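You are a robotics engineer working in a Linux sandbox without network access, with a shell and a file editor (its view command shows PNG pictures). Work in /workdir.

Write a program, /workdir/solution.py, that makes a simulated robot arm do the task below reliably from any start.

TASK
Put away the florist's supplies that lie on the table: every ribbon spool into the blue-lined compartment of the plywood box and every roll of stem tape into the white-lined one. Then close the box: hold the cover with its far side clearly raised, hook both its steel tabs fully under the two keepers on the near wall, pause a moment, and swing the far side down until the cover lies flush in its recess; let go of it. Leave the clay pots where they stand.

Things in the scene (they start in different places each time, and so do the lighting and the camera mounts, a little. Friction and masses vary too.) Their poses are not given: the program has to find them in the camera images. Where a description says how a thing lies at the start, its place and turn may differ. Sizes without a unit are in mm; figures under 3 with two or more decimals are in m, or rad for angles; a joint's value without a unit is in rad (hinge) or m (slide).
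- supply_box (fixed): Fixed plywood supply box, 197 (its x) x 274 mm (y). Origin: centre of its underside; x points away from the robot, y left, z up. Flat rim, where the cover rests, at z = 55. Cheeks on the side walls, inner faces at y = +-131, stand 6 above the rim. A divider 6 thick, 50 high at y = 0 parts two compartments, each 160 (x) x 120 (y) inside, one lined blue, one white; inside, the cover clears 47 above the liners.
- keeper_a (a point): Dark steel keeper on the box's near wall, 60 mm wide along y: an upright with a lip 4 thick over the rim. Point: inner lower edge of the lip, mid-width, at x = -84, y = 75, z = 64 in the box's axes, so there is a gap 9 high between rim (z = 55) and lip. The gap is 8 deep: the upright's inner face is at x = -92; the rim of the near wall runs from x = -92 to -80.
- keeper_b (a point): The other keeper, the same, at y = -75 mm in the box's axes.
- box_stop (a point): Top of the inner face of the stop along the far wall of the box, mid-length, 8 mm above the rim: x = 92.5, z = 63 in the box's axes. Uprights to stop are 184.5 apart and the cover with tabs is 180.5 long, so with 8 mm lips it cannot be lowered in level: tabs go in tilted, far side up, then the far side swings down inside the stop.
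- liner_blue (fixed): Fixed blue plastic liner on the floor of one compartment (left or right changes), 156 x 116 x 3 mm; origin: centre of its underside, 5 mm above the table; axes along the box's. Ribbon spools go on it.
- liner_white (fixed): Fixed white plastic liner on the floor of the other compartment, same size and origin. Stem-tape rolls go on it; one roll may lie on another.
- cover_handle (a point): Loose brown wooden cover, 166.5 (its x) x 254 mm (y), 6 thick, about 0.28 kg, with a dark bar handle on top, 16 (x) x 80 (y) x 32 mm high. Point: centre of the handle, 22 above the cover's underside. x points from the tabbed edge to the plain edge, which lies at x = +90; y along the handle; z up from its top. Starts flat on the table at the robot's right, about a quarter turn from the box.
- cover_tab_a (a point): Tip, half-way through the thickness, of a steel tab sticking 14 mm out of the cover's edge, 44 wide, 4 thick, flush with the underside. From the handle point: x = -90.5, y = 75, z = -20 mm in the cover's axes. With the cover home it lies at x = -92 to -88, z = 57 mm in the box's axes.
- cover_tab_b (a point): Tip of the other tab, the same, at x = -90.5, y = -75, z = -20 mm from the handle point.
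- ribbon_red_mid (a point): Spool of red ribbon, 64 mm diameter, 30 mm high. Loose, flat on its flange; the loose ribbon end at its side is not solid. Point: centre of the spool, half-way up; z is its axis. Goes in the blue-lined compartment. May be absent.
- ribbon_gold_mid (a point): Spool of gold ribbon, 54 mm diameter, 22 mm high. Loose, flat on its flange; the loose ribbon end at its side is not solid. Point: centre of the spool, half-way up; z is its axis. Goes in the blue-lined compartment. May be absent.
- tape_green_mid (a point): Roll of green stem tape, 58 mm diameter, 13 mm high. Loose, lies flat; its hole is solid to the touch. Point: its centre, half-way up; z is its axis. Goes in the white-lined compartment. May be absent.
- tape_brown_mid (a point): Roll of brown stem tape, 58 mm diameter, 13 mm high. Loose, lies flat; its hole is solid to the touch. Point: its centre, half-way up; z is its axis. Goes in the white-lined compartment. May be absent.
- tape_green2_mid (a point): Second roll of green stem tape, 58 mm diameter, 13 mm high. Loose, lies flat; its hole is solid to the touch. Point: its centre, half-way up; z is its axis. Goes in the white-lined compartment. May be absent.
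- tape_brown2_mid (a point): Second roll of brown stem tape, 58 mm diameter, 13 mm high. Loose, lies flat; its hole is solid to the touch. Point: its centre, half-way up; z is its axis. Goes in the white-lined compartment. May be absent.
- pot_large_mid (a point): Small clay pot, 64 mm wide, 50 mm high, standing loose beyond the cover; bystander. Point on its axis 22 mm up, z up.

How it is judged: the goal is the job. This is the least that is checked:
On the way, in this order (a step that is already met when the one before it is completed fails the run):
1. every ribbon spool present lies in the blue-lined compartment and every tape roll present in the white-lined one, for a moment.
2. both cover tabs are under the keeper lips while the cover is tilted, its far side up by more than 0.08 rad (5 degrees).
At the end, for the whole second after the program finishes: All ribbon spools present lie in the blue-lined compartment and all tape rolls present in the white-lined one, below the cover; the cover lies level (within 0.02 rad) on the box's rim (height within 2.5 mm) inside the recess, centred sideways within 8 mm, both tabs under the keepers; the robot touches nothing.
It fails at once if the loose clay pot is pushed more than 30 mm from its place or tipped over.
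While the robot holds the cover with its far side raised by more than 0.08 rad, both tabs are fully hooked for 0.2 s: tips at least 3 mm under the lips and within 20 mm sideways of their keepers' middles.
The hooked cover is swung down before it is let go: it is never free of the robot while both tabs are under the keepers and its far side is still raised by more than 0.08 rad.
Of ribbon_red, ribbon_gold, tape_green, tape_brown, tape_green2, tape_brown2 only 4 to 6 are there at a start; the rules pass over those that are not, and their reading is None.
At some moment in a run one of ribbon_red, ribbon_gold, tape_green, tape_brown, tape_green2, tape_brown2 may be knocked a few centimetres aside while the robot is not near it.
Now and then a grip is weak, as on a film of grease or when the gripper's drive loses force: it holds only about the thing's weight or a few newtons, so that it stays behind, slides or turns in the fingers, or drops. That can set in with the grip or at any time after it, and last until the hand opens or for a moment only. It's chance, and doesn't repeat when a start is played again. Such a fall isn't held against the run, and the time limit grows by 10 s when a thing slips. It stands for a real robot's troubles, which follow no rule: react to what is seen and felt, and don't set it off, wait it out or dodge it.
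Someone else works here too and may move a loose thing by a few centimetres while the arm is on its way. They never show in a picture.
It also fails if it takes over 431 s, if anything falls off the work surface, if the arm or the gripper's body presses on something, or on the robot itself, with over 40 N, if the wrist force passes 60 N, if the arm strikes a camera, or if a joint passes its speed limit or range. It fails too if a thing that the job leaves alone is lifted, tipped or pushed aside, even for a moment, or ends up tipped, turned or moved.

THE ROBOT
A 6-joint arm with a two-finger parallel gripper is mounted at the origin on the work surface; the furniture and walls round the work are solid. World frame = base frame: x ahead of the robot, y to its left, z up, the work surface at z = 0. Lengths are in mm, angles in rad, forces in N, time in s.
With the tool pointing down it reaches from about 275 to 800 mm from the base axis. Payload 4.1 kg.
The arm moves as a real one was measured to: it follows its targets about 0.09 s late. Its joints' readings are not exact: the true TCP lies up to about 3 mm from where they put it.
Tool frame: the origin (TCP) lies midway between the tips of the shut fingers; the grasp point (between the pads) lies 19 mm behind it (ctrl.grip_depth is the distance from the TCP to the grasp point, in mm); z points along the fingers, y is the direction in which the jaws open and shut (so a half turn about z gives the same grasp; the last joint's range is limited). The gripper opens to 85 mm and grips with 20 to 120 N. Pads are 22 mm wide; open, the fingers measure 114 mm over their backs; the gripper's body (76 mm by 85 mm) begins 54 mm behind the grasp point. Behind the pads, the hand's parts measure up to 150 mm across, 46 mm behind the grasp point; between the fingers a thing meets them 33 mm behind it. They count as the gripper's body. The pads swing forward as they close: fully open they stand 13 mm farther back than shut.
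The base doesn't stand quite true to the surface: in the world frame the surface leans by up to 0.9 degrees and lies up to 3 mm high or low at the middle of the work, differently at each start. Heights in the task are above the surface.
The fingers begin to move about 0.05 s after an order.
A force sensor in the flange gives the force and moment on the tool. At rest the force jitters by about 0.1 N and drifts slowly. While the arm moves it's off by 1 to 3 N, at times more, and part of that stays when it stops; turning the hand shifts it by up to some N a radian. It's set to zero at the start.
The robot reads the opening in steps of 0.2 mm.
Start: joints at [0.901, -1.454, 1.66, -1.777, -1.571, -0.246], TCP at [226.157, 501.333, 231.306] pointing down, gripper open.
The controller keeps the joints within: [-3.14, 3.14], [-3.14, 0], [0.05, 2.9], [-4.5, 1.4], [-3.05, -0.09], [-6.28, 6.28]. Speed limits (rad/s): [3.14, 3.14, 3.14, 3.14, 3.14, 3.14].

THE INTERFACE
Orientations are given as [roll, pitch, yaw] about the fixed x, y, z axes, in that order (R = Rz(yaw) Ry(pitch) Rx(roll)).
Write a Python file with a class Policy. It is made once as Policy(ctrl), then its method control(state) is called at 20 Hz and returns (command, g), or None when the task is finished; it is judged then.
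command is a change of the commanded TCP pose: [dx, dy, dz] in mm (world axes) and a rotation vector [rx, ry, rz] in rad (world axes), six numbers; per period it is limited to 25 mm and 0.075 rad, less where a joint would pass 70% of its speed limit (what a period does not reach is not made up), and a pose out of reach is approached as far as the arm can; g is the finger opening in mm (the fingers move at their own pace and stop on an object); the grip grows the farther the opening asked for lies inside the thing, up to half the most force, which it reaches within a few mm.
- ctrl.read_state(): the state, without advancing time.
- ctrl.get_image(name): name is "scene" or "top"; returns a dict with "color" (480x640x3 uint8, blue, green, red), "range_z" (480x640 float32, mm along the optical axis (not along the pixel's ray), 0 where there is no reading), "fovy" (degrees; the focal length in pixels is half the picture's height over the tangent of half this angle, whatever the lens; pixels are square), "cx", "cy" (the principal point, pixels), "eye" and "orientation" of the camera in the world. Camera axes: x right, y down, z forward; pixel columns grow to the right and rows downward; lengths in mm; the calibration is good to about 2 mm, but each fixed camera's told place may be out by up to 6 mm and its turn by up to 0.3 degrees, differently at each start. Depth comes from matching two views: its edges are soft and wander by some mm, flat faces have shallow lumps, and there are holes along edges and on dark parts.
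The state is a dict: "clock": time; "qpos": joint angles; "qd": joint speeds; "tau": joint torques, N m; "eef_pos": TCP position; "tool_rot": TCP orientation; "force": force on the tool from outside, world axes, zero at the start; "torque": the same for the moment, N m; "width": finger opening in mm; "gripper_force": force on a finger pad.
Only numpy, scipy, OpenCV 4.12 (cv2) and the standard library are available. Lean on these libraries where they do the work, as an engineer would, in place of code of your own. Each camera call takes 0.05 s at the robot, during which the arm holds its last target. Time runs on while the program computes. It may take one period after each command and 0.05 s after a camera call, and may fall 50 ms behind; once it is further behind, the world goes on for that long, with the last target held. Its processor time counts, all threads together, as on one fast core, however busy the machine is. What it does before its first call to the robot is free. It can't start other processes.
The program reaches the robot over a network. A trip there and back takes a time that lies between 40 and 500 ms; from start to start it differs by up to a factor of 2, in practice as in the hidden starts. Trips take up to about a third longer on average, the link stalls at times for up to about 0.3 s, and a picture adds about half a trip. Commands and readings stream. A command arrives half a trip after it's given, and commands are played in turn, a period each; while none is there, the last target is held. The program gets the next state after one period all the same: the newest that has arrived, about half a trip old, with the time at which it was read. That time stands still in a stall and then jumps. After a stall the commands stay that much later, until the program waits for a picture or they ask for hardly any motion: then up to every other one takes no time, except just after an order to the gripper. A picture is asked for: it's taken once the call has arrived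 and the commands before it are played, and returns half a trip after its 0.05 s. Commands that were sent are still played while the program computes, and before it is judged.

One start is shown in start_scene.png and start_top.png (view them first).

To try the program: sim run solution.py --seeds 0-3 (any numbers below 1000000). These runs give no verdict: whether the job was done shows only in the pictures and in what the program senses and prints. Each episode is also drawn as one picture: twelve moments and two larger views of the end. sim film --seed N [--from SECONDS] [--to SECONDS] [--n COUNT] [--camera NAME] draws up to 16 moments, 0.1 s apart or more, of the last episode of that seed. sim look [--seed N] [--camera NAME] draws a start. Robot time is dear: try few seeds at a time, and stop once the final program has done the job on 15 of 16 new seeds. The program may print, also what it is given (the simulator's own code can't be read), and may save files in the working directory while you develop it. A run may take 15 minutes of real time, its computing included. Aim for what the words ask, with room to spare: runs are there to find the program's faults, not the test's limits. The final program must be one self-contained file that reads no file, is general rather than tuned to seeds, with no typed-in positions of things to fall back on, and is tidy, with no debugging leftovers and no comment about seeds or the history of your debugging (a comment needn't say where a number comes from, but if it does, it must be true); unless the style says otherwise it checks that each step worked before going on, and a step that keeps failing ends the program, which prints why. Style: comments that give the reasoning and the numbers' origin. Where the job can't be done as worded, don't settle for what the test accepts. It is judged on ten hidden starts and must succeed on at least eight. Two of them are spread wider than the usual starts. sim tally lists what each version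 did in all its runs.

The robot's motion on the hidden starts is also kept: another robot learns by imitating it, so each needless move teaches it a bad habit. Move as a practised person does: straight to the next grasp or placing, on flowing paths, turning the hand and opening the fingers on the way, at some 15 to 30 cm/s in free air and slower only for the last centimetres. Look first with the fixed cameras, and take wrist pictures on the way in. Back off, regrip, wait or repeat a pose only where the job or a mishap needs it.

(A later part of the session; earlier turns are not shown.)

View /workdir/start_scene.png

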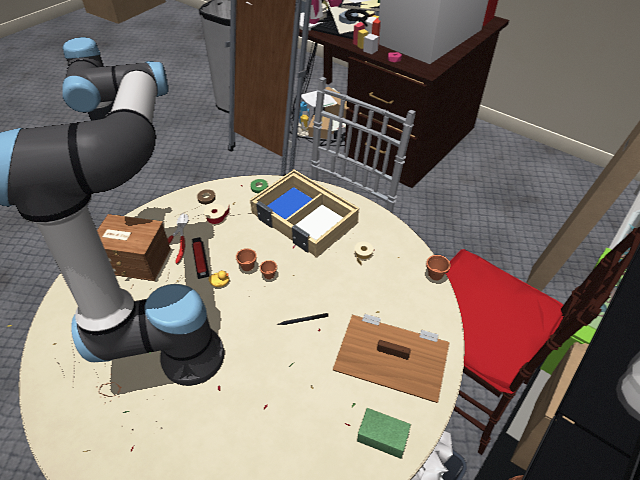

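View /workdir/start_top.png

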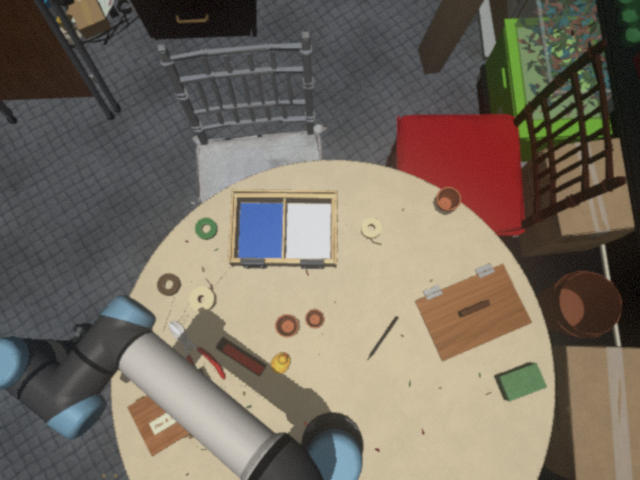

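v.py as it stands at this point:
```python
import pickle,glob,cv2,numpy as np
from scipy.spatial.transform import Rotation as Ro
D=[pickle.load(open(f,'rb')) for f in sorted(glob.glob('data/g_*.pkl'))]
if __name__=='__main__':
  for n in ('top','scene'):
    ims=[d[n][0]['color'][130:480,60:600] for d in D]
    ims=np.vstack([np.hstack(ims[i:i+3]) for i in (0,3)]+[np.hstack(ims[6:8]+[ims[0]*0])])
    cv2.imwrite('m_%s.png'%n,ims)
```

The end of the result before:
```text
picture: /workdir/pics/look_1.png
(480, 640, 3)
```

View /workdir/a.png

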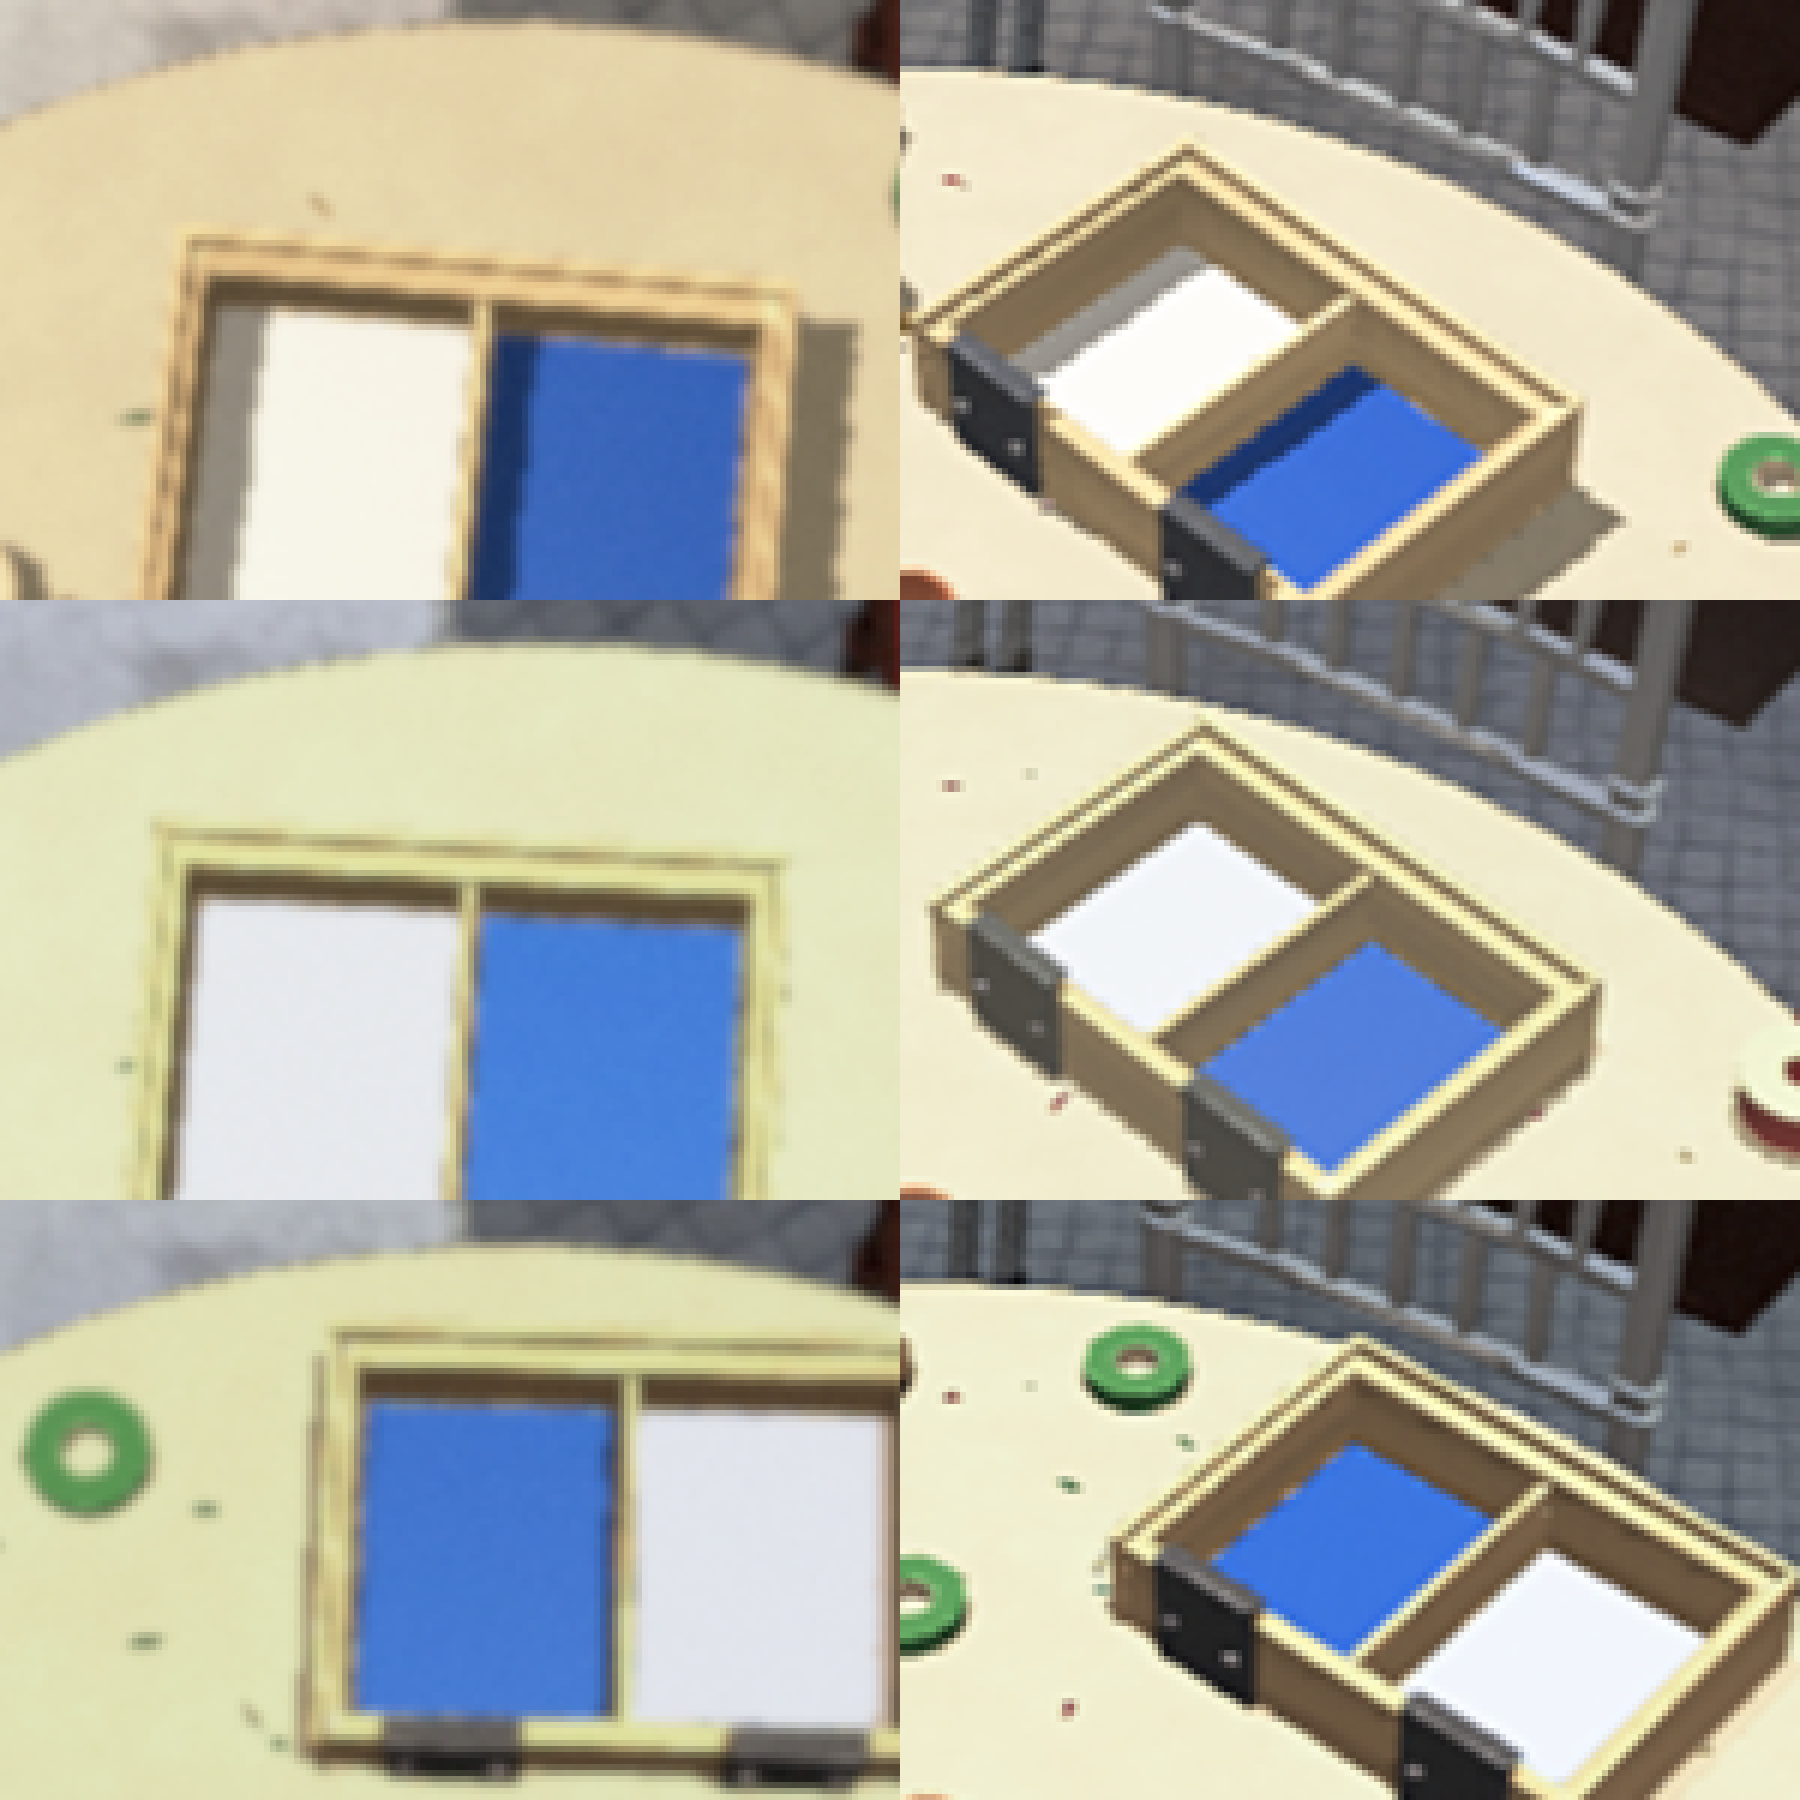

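```bash
cd /workdir; cat > per.py <<'E'
import cv2
import numpy as np
from scipy.optimize import least_squares
from scipy.spatial.transform import Rotation

cv2.setNumThreads(1)

def pose(xyz=(0, 0, 0), rpy=(0, 0, 0)):
    T = np.eye(4)
    T[:3, :3] = Rotation.from_euler("xyz", rpy).as_matrix()
    T[:3, 3] = xyz
    return T

def nudge(x):
    T = np.eye(4)
    T[:3, :3] = Rotation.from_rotvec(x[3:]).as_matrix()
    T[:3, 3] = x[:3]
    return T

def gap(A, B):
    D = np.linalg.inv(A) @ B
    return np.r_[D[:3, 3], Rotation.from_matrix(D[:3, :3]).as_rotvec()]

def apply(T, points):
    return np.asarray(points, float) @ T[:3, :3].T + T[:3, 3]

def sample(image, uv, how=cv2.INTER_LINEAR):
    return cv2.remap(image, uv.astype(np.float32), None, how)

class View:
    def __init__(self, image, camera=None):
        self.colour = image["color"].astype(np.float32)
        self.depth = image["range_z"]
        self.focal = self.depth.shape[0] / 2 / np.tan(np.radians(image["fovy"]) / 2)
        self.centre = np.array([image["cx"], image["cy"]])
        self.told = pose(image["eye"], image["orientation"])
        self.camera = self.told if camera is None else camera

    def local(self, points):
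        return (points - self.camera[:3, 3]) @ self.camera[:3, :3]

    def project(self, points):
        q = self.local(points)
        return q[..., :2] / q[..., 2:] * self.focal + self.centre

    def cloud(self):
        z = np.where(self.depth > 0, self.depth, np.float32("nan"))
        u = ((np.arange(z.shape[1]) - self.centre[0]) / self.focal).astype(np.float32)
        v = ((np.arange(z.shape[0]) - self.centre[1]) / self.focal).astype(np.float32)
        return cv2.transform(cv2.merge([u * z, v[:, None] * z, z]), self.camera[:3])

    def hidden(self, points, margin=40):
        near = cv2.erode(np.where(self.depth > 0, self.depth, np.float32(1e4)), np.ones((7, 7)))
        return sample(near, self.project(points)[None], cv2.INTER_NEAREST)[0] < self.local(points)[:, 2] - margin

def table_frame(view):
    p = view.cloud()[::3, ::3].reshape(-1, 3)
    p = p[(abs(p[:, 2]) < 30) & (np.hypot(p[:, 0], p[:, 1]) < 800)&(p[:,0]>0)]
    A = np.c_[p[:, :2], np.ones(len(p))]
    keep = np.ones(len(p), bool)
    for limit in (10, 6, 4, 4, 4):
        c = np.linalg.lstsq(A[keep], p[keep, 2], rcond=None)[0]
        keep = abs(p[:, 2] - A @ c) < limit
    return nudge([0, 0, c[2], c[1], -c[0], 0])

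def outline(corners, step=4.0, trim=5.0):
    """points, and unit vectors along edge"""
    pts, out = [], []
    for a, b in corners:
        a, b = np.array(a, float), np.array(b, float)
        length = np.linalg.norm(b - a)
        s = np.arange(trim, length - trim + 1e-6, step)[:, None]
        pts.append(a + s * (b - a) / length)
        out.append(np.tile((b - a) / length, (len(s), 1)))
    return np.vstack(pts), np.vstack(out)

def ring(x0, x1, y0, y1, z):
    c = [(x0, y0, z), (x1, y0, z), (x1, y1, z), (x0, y1, z)]
    return list(zip(c, c[1:] + c[:1]))

def find_edges(view, T, pts, along, reach):
    p = apply(T, pts)
    uv = view.project(p)
    t = view.project(apply(T, pts + along)) - uv
    n = t[:, ::-1] * [1, -1] / np.linalg.norm(t, axis=1, keepdims=True)
    s = np.arange(-reach - 0.5, reach + 0.51, 0.25)
    prof = sample(view.colour, uv[:, None] + s[:, None] * n[:, None], cv2.INTER_CUBIC)
    g = np.linalg.norm(prof[:, 4:] - prof[:, :-4], axis=2)
    s = s[2:-2]
    k = g.argmax(1)
    ok = (k > 0) & (k < len(s) - 1) & (g.max(1) > 15)
    return uv + s[k][:, None] * n, n, ok
E
cat > t1.py <<'E'
from per import *
from v import D
def blocked(eye,pts,blocks):
    d=eye-pts
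    lo=(blocks[:,None,0]+.3-pts)/d; hi=(blocks[:,None,1]-.3-pts)/d
    t0=np.minimum(lo,hi).max(2); t1=np.maximum(lo,hi).min(2)
    return ((t0<t1)&(t1>0)).any(0)
def mirror(b): return [b,[(b[0][0],-b[1][1],b[0][2]),(b[1][0],-b[0][1],b[1][2])]]
BL=np.array([[(-92,-137,0),(-80,137,55)],[(80,-137,0),(98.5,137,55)],[(-80,-3,0),(80,3,50)],*mirror([(-92,123,0),(98.5,137,55)]),*mirror([(-92,131,0),(98.5,137,61)]),*mirror([(-96,45,55),(-84,105,68)])],float)
E=[];names=[]
def add(n,e):
    for k,x in enumerate(e): E.append(x);names.append(n+str(k))
for sg,nm in((1,'L'),(-1,'R')):
    add('wall'+nm,[((80,sg*3,55),(80,sg*123,55)),((-80,sg*123,55),(80,sg*123,55)),((-80,sg*3,55),(-80,sg*123,55)),((-80,sg*3,50),(80,sg*3,50))])
    add('liner'+nm,[((78,sg*5,8),(78,sg*121,8)),((-78,sg*121,8),(78,sg*121,8)),((-78,sg*5,8),(78,sg*5,8))])
    add('keep'+nm,[((-84,sg*45,68),(-84,sg*105,68)),((-96,sg*45,10),(-96,sg*45,66)),((-96,sg*105,10),(-96,sg*105,66))])
    add('out'+nm,[((-92,sg*137,0),(98,sg*137,0))])
add('front',[((-92,-45,55),(-92,45,55)),((-92,-45,0),(-92,45,0))])
parts=[outline([e]) for e in E]
PT=np.vstack([p for p,_ in parts]);AL=np.vstack([a for _,a in parts]);ID=np.concatenate([[i]*len(p) for i,(p,_) in enumerate(parts)])
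def coarse(v):
    P=v.cloud();b,g,r=cv2.split(v.colour)
    blue=(b>1.5*r)&(b>1.2*g)&(abs(P[...,2]-8)<10)
    n,lab,st,_=cv2.connectedComponentsWithStats(blue.astype(np.uint8));c=P[lab==1+st[1:,4].argmax()][:,:2].mean(0)
    m=(abs(P[...,2]-58)<14)&(np.hypot(P[...,0]-c[0],P[...,1]-c[1])<250)
    n,lab,st,_=cv2.connectedComponentsWithStats(cv2.dilate(m.astype(np.uint8),np.ones((3,3))))
    (x,y),(w,h),a=cv2.minAreaRect(P[m&(lab==1+st[1:,4].argmax())][:,:2])
    a=np.radians(a+(90 if w>h else 0));a=(a+np.pi/2)%np.pi-np.pi/2
    return pose((x+2,y,0),(0,0,a))
def fit(v,T,use):
    for reach in(3,2,1.5,1.5):
        eye=apply(np.linalg.inv(T),v.camera[:3,3])
        q,n,ok=find_edges(v,T,PT,AL,reach);ok&=~blocked(eye,PT,BL)
        res=lambda x:((v.project(apply(T@pose((x[0],x[1],0),(0,0,x[2]/100)),PT))-q)*n).sum(1)
        x=least_squares(lambda x:res(x)[ok&use],np.zeros(3),loss='soft_l1',f_scale=.3).x
        r=res(x);T=T@pose((x[0],x[1],0),(0,0,x[2]/100))
    return T,r,ok
if __name__=='__main__':
  use=np.array([not names[i].startswith(('keep','out','front')) for i in ID])
  S={'top':[],'scene':[]};rows=[]
  for d in D:
    vs={n:View(d[n][0]) for n in S}
    for v in vs.values(): v.camera=np.linalg.inv(table_frame(v))@v.told
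    T0=coarse(vs['top']);row=[]
    for n,v in vs.items():
        T1=coarse(v) if n=='top' else T0
        T,r,ok=fit(v,T1,use); 
        if n=='scene': T,r,ok=fit(v,T,use)
        print(n,gap(T0,T)[[0,1,5]].round(3),T[:2,3].round(0),np.median(abs(r[ok&use])).round(2))
        S[n].append([np.median(r[ok&(ID==i)]) if (ok&(ID==i)).sum()>4 else np.nan for i in range(len(E))])
        c=v.project(T[:3,3]+[0,0,30]).round();im=cv2.resize(cv2.getRectSubPix(v.colour,(131,101),tuple(c)),None,fx=7,fy=7,interpolation=cv2.INTER_CUBIC)
        for p in (v.project(apply(T,PT[ok]))-c+[65,50])*7+3: cv2.circle(im,tuple(p.round().astype(int)),1,(0,0,255),-1)
        row.append(im)
    rows.append(np.hstack(row))
  cv2.imwrite('a.png',np.vstack(rows[1:3]).clip(0,255).astype(np.uint8))
  import warnings;warnings.simplefilter('ignore')
  for i,nm in enumerate(names): print(nm,*['%s %.2f %.2f'%(n,np.nanmean(np.array(S[n])[:,i]),np.nanstd(np.array(S[n])[:,i])) for n in S])
E
python3 t1.py
```

View /workdir/a.png

```text
Traceback (most recent call last):
  File "/workdir/t1.py", line 44, in <module>
    T0=coarse(vs['top']);row=[]
  File "/workdir/t1.py", line 27, in coarse
    (x,y),(w,h),a=cv2.minAreaRect(P[m&(lab==1+st[1:,4].argmax())][:,:2])
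                  ~~~~~~~~~~~~~~~^^^^^^^^^^^^^^^^^^^^^^^^^^^^^^^^^^^^^^^
cv2.error: OpenCV(4.12.0) /io/opencv/modules/imgproc/src/convhull.cpp:143: error: (-215:Assertion failed) total >= 0 && (depth == CV_32F || depth == CV_32S) in function 'convexHull'
```

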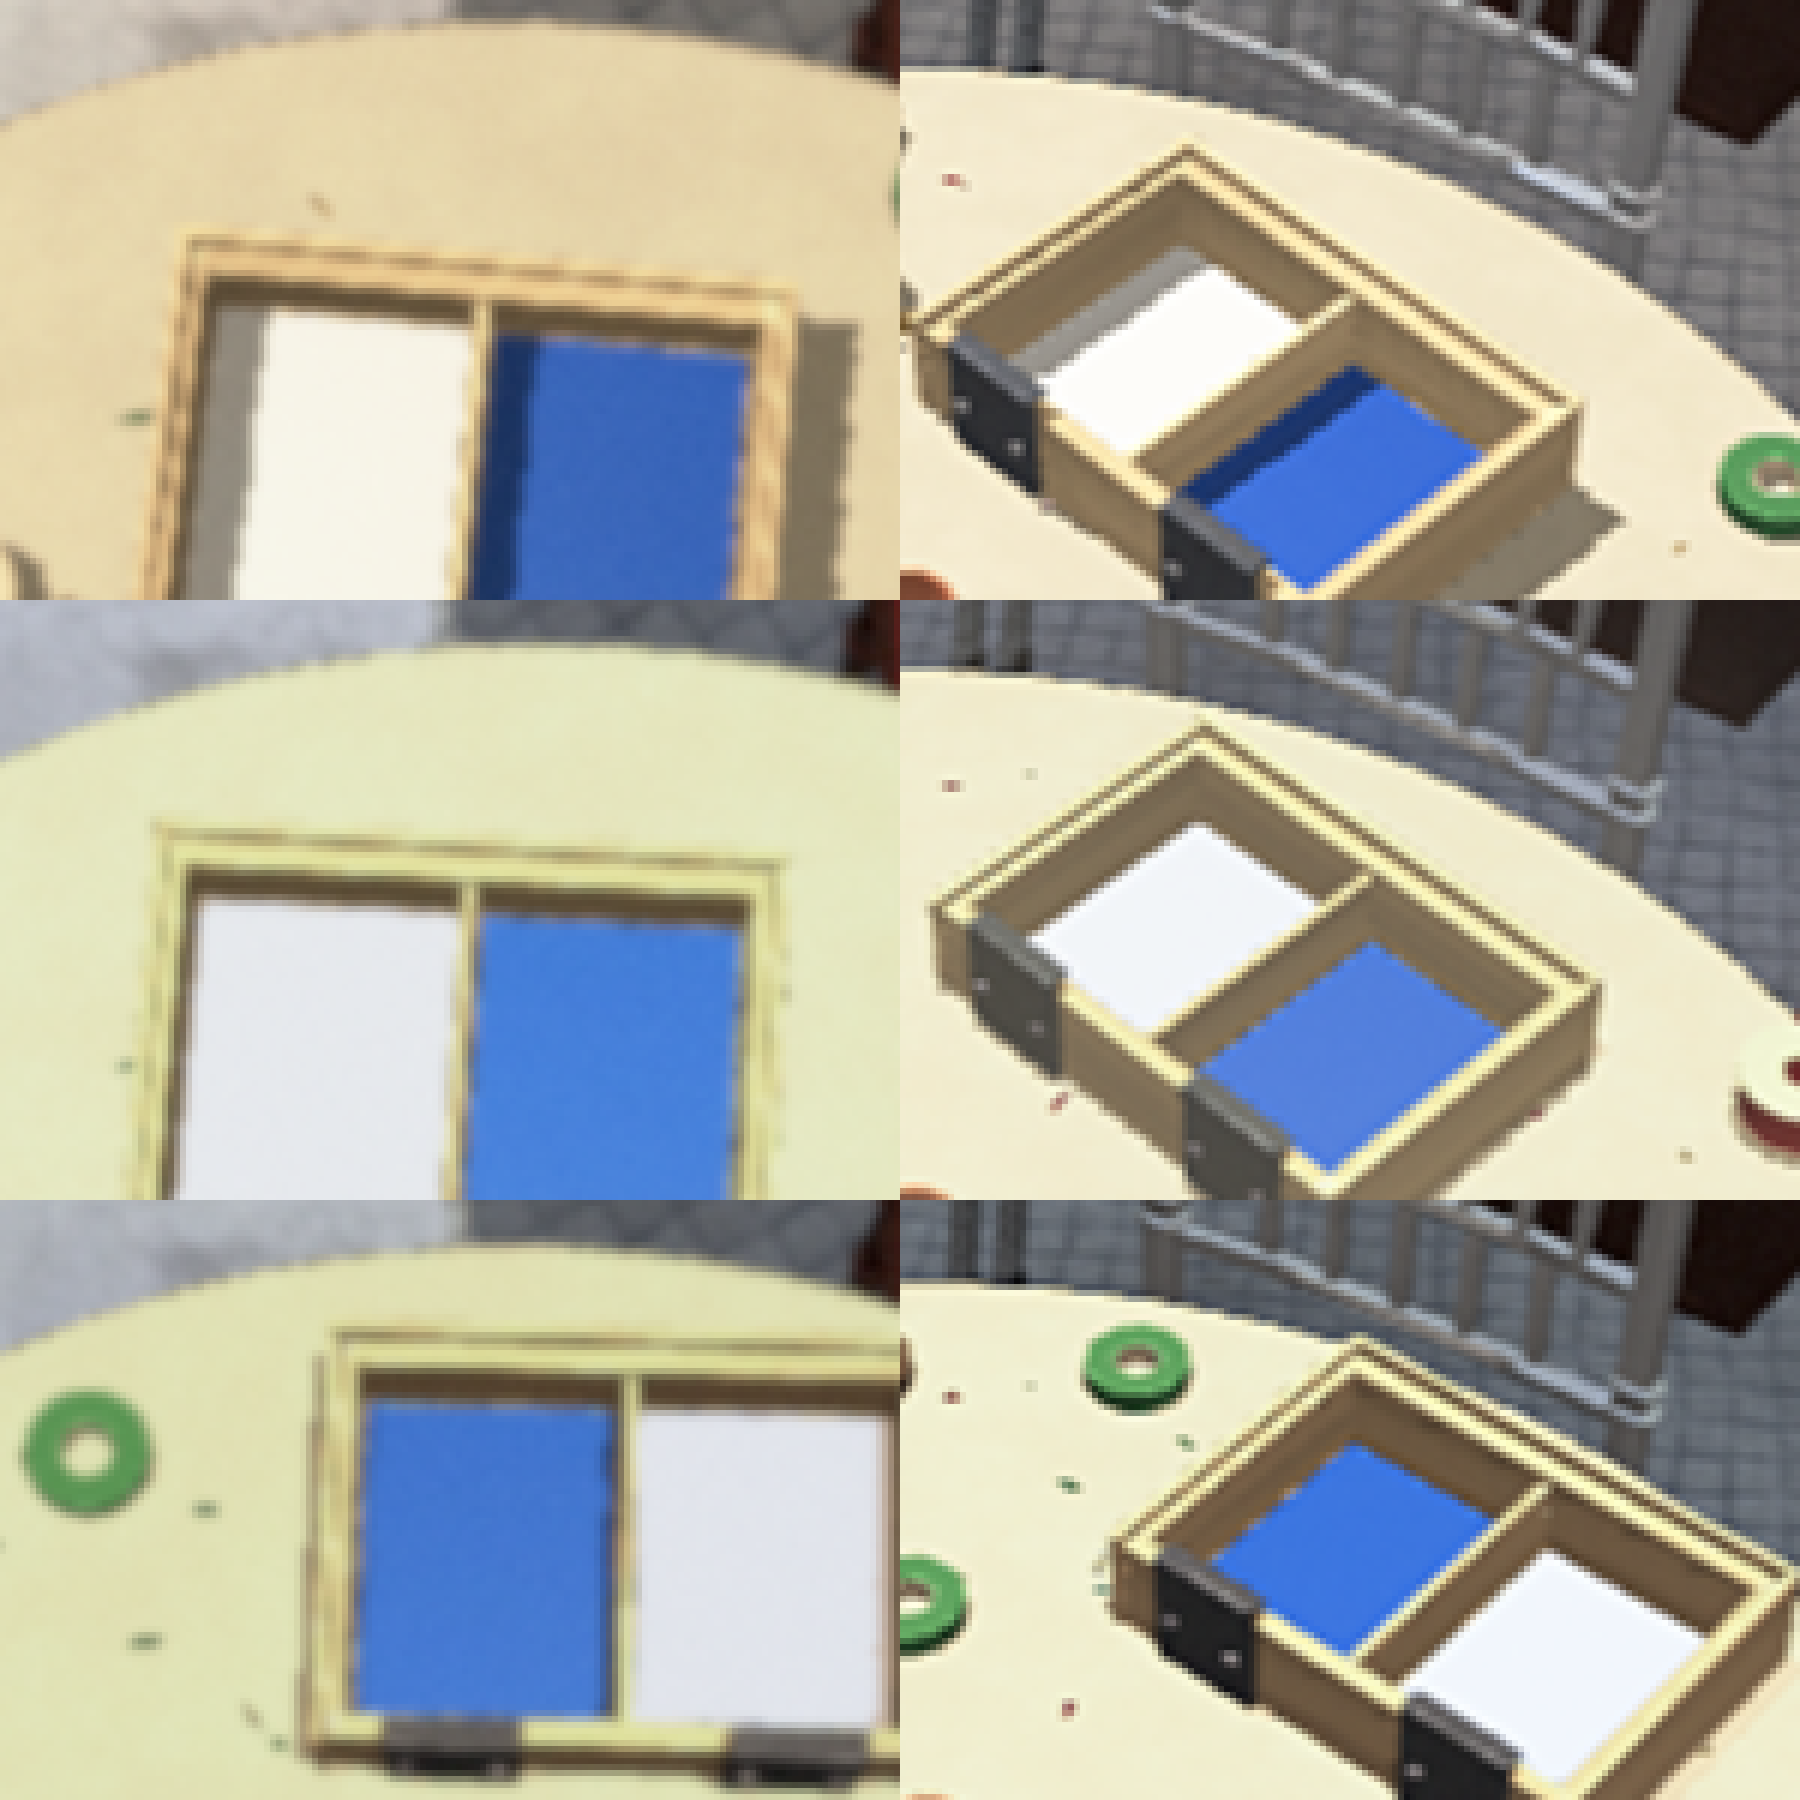

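```bash
cd /workdir; sed -i 's/\]\[:,:2\])$/][:,:2].copy())/' t1.py; python3 t1.py
```

View /workdir/a.png

```text
top [-5.153e+00  1.935e+00 -5.000e-03] [572. -17.] 0.25
scene [-5.235e+00  6.611e+00 -5.000e-03] [572. -12.] 0.01
top [-4.368e+00  5.230e-01 -1.000e-03] [513.  -4.] 0.26
scene [ 1.465  0.674 -0.005] [519.  -4.] 0.23
top [-6.304  1.464  0.008] [534.  -7.] 0.26
scene [-1.313 -5.515 -0.009] [538. -15.] 0.68
top [-2.757  1.238 -0.006] [537. -35.] 0.27
scene [-0.765 -6.547 -0.008] [540. -42.] 0.24
top [-5.972  0.326  0.01 ] [526.   1.] 0.25
scene [-8.25   0.532  0.014] [524.   2.] 0.01
top [-3.35   0.655  0.004] [573. -77.] 0.26
scene [-5.408  0.416  0.013] [571. -77.] 0.01
top [-3.915  0.395 -0.014] [578. -67.] 0.25
scene [-4.044  5.199 -0.015] [578. -62.] 0.01
top [-3.958  0.958 -0.01 ] [591.  -4.] 0.26
scene [-9.122 -0.996 -0.015] [585.  -5.] 0.01
wallL0 top -0.09 0.22 scene -0.05 0.12
wallL1 top 0.26 0.38 scene 0.02 0.34
wallL2 top -0.18 0.17 scene 0.08 0.12
wallL3 top -0.48 0.32 scene 0.09 0.24
linerL0 top 0.13 0.38 scene -0.10 0.23
linerL1 top -0.14 0.18 scene 0.04 0.27
linerL2 top 0.07 0.37 scene nan nan
keepL0 top 0.16 0.12 scene 0.13 0.13
keepL1 top 0.28 0.30 scene 0.96 0.17
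keepL2 top -0.18 0.28 scene -0.01 0.18
outL0 top nan nan scene nan nan
wallR0 top 0.16 0.12 scene -0.03 0.08
wallR1 top 0.00 0.29 scene -0.22 0.33
wallR2 top -0.15 0.28 scene -0.23 0.15
wallR3 top 0.46 0.22 scene -0.10 0.36
linerR0 top -0.03 0.34 scene 0.21 0.43
linerR1 top 0.04 0.24 scene nan nan
linerR2 top -0.22 0.45 scene 0.03 0.22
keepR0 top -0.69 0.43 scene -0.17 0.19
keepR1 top -0.09 0.39 scene -0.00 0.14
keepR2 top 0.08 0.18 scene 0.52 0.46
outR0 top nan nan scene -0.00 0.61
front0 top -0.03 0.15 scene 0.11 0.44
front1 top 0.11 0.18 scene -0.09 0.55
```

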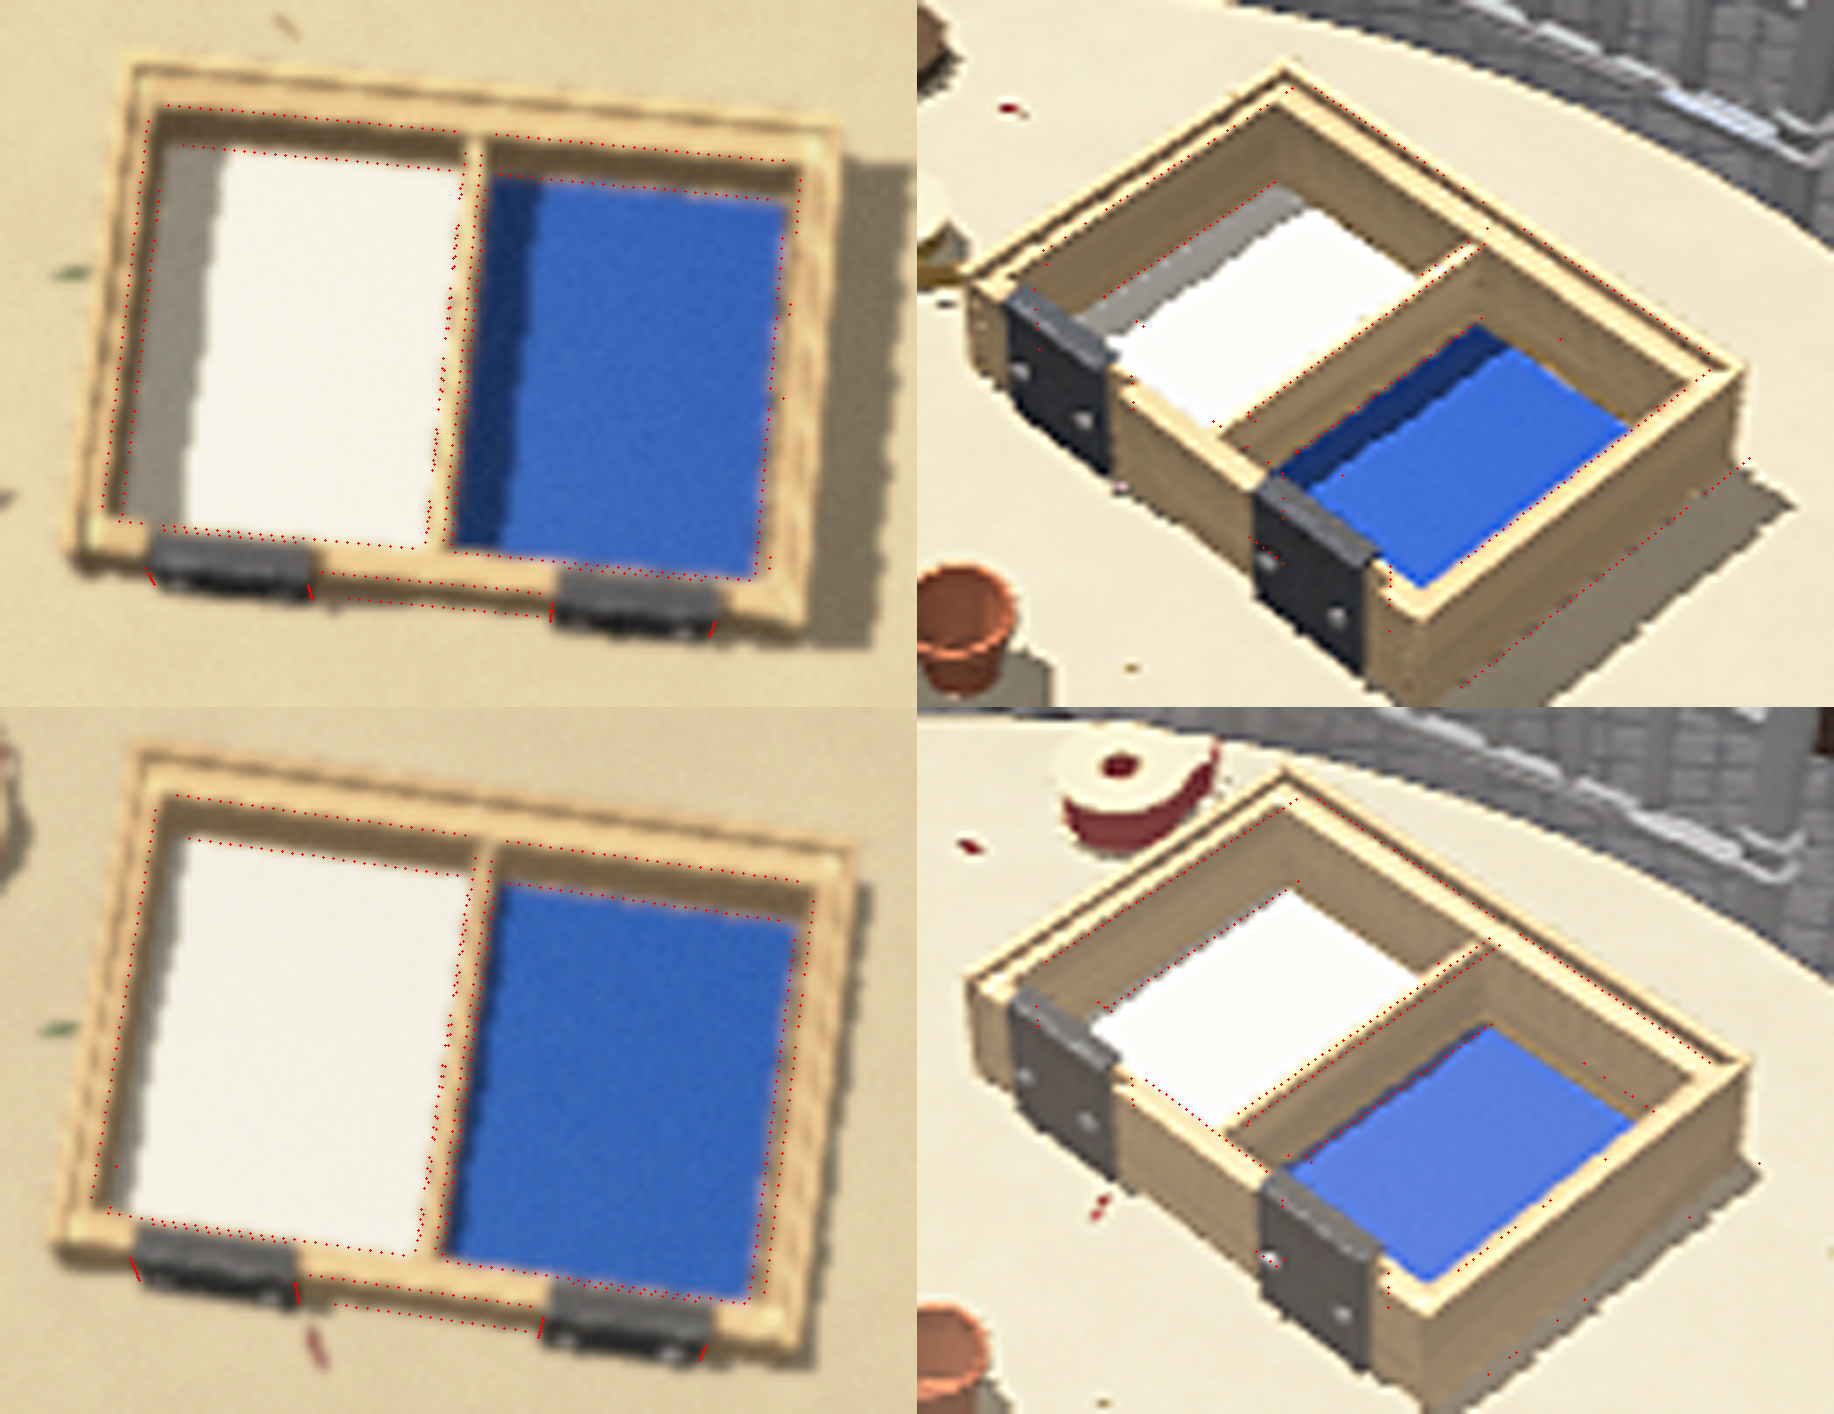

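```bash
cd /workdir; python3 - <<'E'
s=open('per.py').read()
s=s[:s.index('def outline')]
s+='''
def dotted(segments, step=4.0, trim=5.0):
    rows = []
    for a, b in np.array(segments, float):
        length = np.linalg.norm(b - a)
        rows += [(a + s * (b - a) / length, (b - a) / length) for s in np.arange(trim, length - trim, step)]
    return np.array(rows)

def both_sides(shapes):
    return [[(x, side * y, z) for x, y, z in shape] for shape in shapes for side in (1, -1)]

BOX_BLOCKS = np.sort(both_sides([
    [(-92, 0, 0), (-80, 137, 55)], [(80, 0, 0), (98.5, 137, 55)], [(-80, 0, 0), (80, 3, 50)],
    [(-92, 123, 0), (98.5, 137, 55)], [(-92, 131, 0), (98.5, 137, 61)], [(92.5, 0, 0), (98.5, 137, 63)],
    [(-96, 45, 0), (-92, 105, 68)], [(-96, 45, 64), (-84, 105, 68)]]), axis=1)
BOX_EDGES = dotted(both_sides([
    [(80, 3, 55), (80, 123, 55)], [(-80, 123, 55), (80, 123, 55)], [(-80, 3, 55), (-80, 45, 55)], [(-80, 3, 50), (80, 3, 50)],
    [(78, 5, 8), (78, 121, 8)], [(-78, 121, 8), (78, 121, 8)], [(-78, 5, 8), (78, 5, 8)],
    [(-92, -5, 55), (-92, 45, 55)], [(-84, 45, 68), (-84, 105, 68)]]))
COVER_EDGES = dotted(both_sides([
    [(90, -5, 6), (90, 127, 6)], [(-76.5, 127, 6), (90, 127, 6)], [(-76.5, -5, 6), (-76.5, 53, 6)], [(-76.5, 97, 6), (-76.5, 127, 6)]]))

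def behind_box(eye, points):
    ray = eye - points
    a = (BOX_BLOCKS[:, None, 0] + 0.3 - points) / ray
    b = (BOX_BLOCKS[:, None, 1] - 0.3 - points) / ray
    enter, leave = np.minimum(a, b).max(2), np.maximum(a, b).min(2)
    return ((enter < leave) & (leave > 0)).any(0)

STEP = 0.25
def edge_profiles(view, T, edges, reach, measure):
    points = apply(T, edges[:, 0])
    uv = view.project(points)
    t = view.project(apply(T, edges.sum(1))) - uv
    normal = t[:, ::-1] * [1, -1] / np.linalg.norm(t, axis=1, keepdims=True)
    s = np.arange(-reach - 0.5, reach + 0.51, STEP)
    colour = sample(view.colour, uv[:, None] + s[:, None] * normal[:, None], cv2.INTER_CUBIC)
    strength = np.linalg.norm(colour[:, 4:] - colour[:, :-4], axis=2)
    jac = np.stack([((view.project(apply(T @ nudge(d), edges[:, 0])) - uv) * normal).sum(1) for d in np.eye(6) * 1e-3], 1) / 1e-3
    return strength, jac

def search_edges(view, T, edges):
    strength, jac = edge_profiles(view, T, edges[::2], 10, None)
    span = np.arange(-16, 17, 2.0)
    trials = np.stack(np.meshgrid(span, span, [0], [0], [0], np.arange(-.03, .031, .01)), -1).reshape(-1, 6)
    k = np.clip(np.rint((trials @ jac.T + 10) / STEP).astype(int), 0, strength.shape[1] - 1)
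    return T @ nudge(trials[np.sqrt(strength)[np.arange(len(jac)), k].sum(1).argmax()])

def edge_offsets(view, T, edges, reach):
    strength, jac = edge_profiles(view, T, edges, reach, None)
    s = np.arange(-reach, reach + .01, STEP)
    k = strength.argmax(1)
    w = np.maximum(strength - 0.7 * strength.max(1, keepdims=True), 0) * (abs(s - s[k][:, None]) <= 1) + 1e-9
    ok = (k > 0) & (k < len(s) - 1) & (strength.max(1) > 15)
    return jac, w @ s / w.sum(1), ok

FLAT = [0, 1, 5]
def fit_flat(view, T, edges):
    T = search_edges(view, T, edges)
    for reach in (2, 1.5, 1.5):
        jac, off, ok = edge_offsets(view, T, edges, reach)
        J = jac[ok][:, FLAT]
        x = np.zeros(6)
        x[FLAT] = least_squares(lambda x: J @ x - off[ok], x[FLAT], lambda x: J, loss="soft_l1", f_scale=0.3, x_scale="jac").x
        T = T @ nudge(x)
    return T, off - jac @ x, ok
'''
open('per.py','w').write(s)
E
cat > t2.py <<'E'
from per import *
from v import D
import time
def coarse(v):
    P=v.cloud();b,g,r=cv2.split(v.colour)
    blue=(b>1.5*r)&(b>1.2*g)&(abs(P[...,2]-8)<10)
    n,lab,st,_=cv2.connectedComponentsWithStats(blue.astype(np.uint8));c=P[lab==1+st[1:,4].argmax()][:,:2].mean(0)
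    m=(abs(P[...,2]-58)<14)&(np.hypot(P[...,0]-c[0],P[...,1]-c[1])<250)
    n,lab,st,_=cv2.connectedComponentsWithStats(cv2.dilate(m.astype(np.uint8),np.ones((3,3))))
    (x,y),(w,h),a=cv2.minAreaRect(P[m&(lab==1+st[1:,4].argmax())][:,:2].copy())
    a=np.radians(a+(90 if w>h else 0));a=(a+np.pi/2)%np.pi-np.pi/2
    return pose((x-2,y,0),(0,0,a))
def ccover(v):
    P=v.cloud();b,g,r=cv2.split(v.colour)
    m=(r>1.3*g)&(g>1.15*b)&(abs(P[...,2]-6)<10)
    n,lab,st,_=cv2.connectedComponentsWithStats(m.astype(np.uint8))
    (x,y),(w,h),a=cv2.minAreaRect(P[(lab==1+st[1:,4].argmax())][:,:2].copy())
    a=np.radians(a+(90 if w>h else 0));a=(a+np.pi/2)%np.pi+np.pi/2
    return pose((x,y,0),(0,0,a))@pose((-6.75,0,0))
def setup(d,k=0):
    vs={n:View(d[n][k] if isinstance(d[n],list) else d[n]) for n in ('top','scene')}
    for v in vs.values(): v.camera=np.linalg.inv(table_frame(v))@v.told
    T0=coarse(vs['top']);R={}
    for n,v in vs.items():
        e=BOX_EDGES[~behind_box(apply(np.linalg.inv(T0),v.camera[:3,3]),BOX_EDGES[:,0])]
        T,r,ok=fit_flat(v,T0,e);v.camera=np.linalg.inv(T)@v.camera;R[n]=(ok.mean(),np.median(abs(r[ok])))
        T0=T
    return vs,R
if __name__=='__main__':
  np.set_printoptions(precision=2,suppress=True,linewidth=200)
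  for d in D:
   for k in (0,1):
    t=time.time();vs,R=setup(d,k);t=time.time()-t
    C0=ccover(vs['top']);C={}
    for n,v in vs.items():
        C[n],r,ok=fit_flat(v,C0,COVER_EDGES);e=COVER_EDGES[:,0]
        R[n]+=tuple(np.median((r*np.sign(e[:,1]))[ok&m]) for m in(e[:,0]==90,e[:,0]==-76.5,e[:,1]==127,e[:,1]==-127))
    D_=C['scene'][:3,3]-C['top'][:3,3]
    print('%.2f'%t,np.array(R['top']),np.array(R['scene']),C['top'][:2,3],D_[:2],round(gap(C['top'],C['scene'])[5]*1000,1))
E
python3 t2.py
```

```text
0.07 [ 0.93  0.21  0.01 -0.03 -0.04 -0.04] [ 0.91  0.08 -0.09  0.26  0.17  0.2 ] [-185.6  -299.77] [-0.82 -1.15] -0.6
0.04 [ 0.93  0.21  0.01 -0.03 -0.03 -0.03] [ 0.9   0.09 -0.08  0.23  0.14  0.2 ] [-185.43 -299.77] [-0.68 -1.03] -0.4
0.04 [ 0.88  0.32  0.01 -0.01  0.17  0.15] [ 0.88  0.18 -0.05  0.14  0.16  0.13] [-145.41 -372.01] [ 1.6  -0.64] 3.2
0.04 [ 0.88  0.32  0.   -0.01  0.16  0.14] [ 0.89  0.21 -0.03  0.13  0.14  0.1 ] [-145.18 -372.05] [ 1.67 -0.22] 2.6
0.05 [ 0.88  0.26  0.08 -0.16 -0.04 -0.05] [ 0.9   0.17 -0.2   0.52 -0.18 -0.15] [-110.07 -355.31] [-0.68 -1.2 ] -0.1
0.04 [ 0.89  0.27  0.09 -0.15 -0.05 -0.04] [ 0.88  0.18 -0.2   0.51 -0.18 -0.16] [-110.15 -355.22] [-0.58 -1.37] 0.1
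0.04 [ 0.88  0.22 -0.1   0.21  0.18  0.22] [ 0.93  0.21 -0.16  0.24  0.04  0.09] [-191.2  -277.97] [ 0.69 -0.07] 0.2
0.04 [ 0.88  0.23 -0.14  0.22  0.19  0.25] [ 0.92  0.21 -0.15  0.21  0.05  0.08] [-191.04 -278.09] [ 0.61 -0.08] -0.1
0.04 [ 0.91  0.27 -0.01  0.07  0.17  0.17] [ 0.9   0.07 -0.16  0.5  -0.08 -0.12] [-137.89 -365.81] [ 0.47 -0.71] 3.4
0.04 [ 0.9   0.27 -0.    0.03  0.16  0.18] [ 0.91  0.06 -0.16  0.51 -0.08 -0.12] [-137.91 -365.81] [ 0.48 -0.58] 3.4
0.04 [ 0.83  0.25  0.03 -0.08  0.08  0.08] [ 0.97  0.11 -0.09  0.21 -0.03 -0.01] [-182.73 -293.99] [-0.64 -0.75] -2.7
0.04 [ 0.84  0.27  0.02 -0.07  0.06  0.08] [ 0.97  0.12 -0.08  0.19 -0.03 -0.  ] [-182.78 -293.96] [-0.36 -0.78] -2.3
0.04 [ 0.93  0.21 -0.12  0.21  0.18  0.2 ] [ 0.97  0.09 -0.17  0.5   0.06  0.11] [-249.5 -306.3] [ 0.06 -1.21] 1.8
0.04 [ 0.93  0.21 -0.13  0.22  0.15  0.22] [ 0.97  0.08 -0.17  0.48  0.06  0.09] [-249.64 -306.3 ] [ 0.31 -1.27] 2.5
0.05 [ 0.95  0.24  0.06 -0.1  -0.09 -0.12] [ 0.89  0.09 -0.15  0.54 -0.17 -0.23] [-177.88 -344.21] [-1.45 -2.05] -1.5
0.04 [ 0.96  0.25  0.06 -0.11 -0.11 -0.1 ] [ 0.89  0.1  -0.15  0.52 -0.19 -0.22] [-177.82 -344.16] [-1.45 -1.96] -1.8
```

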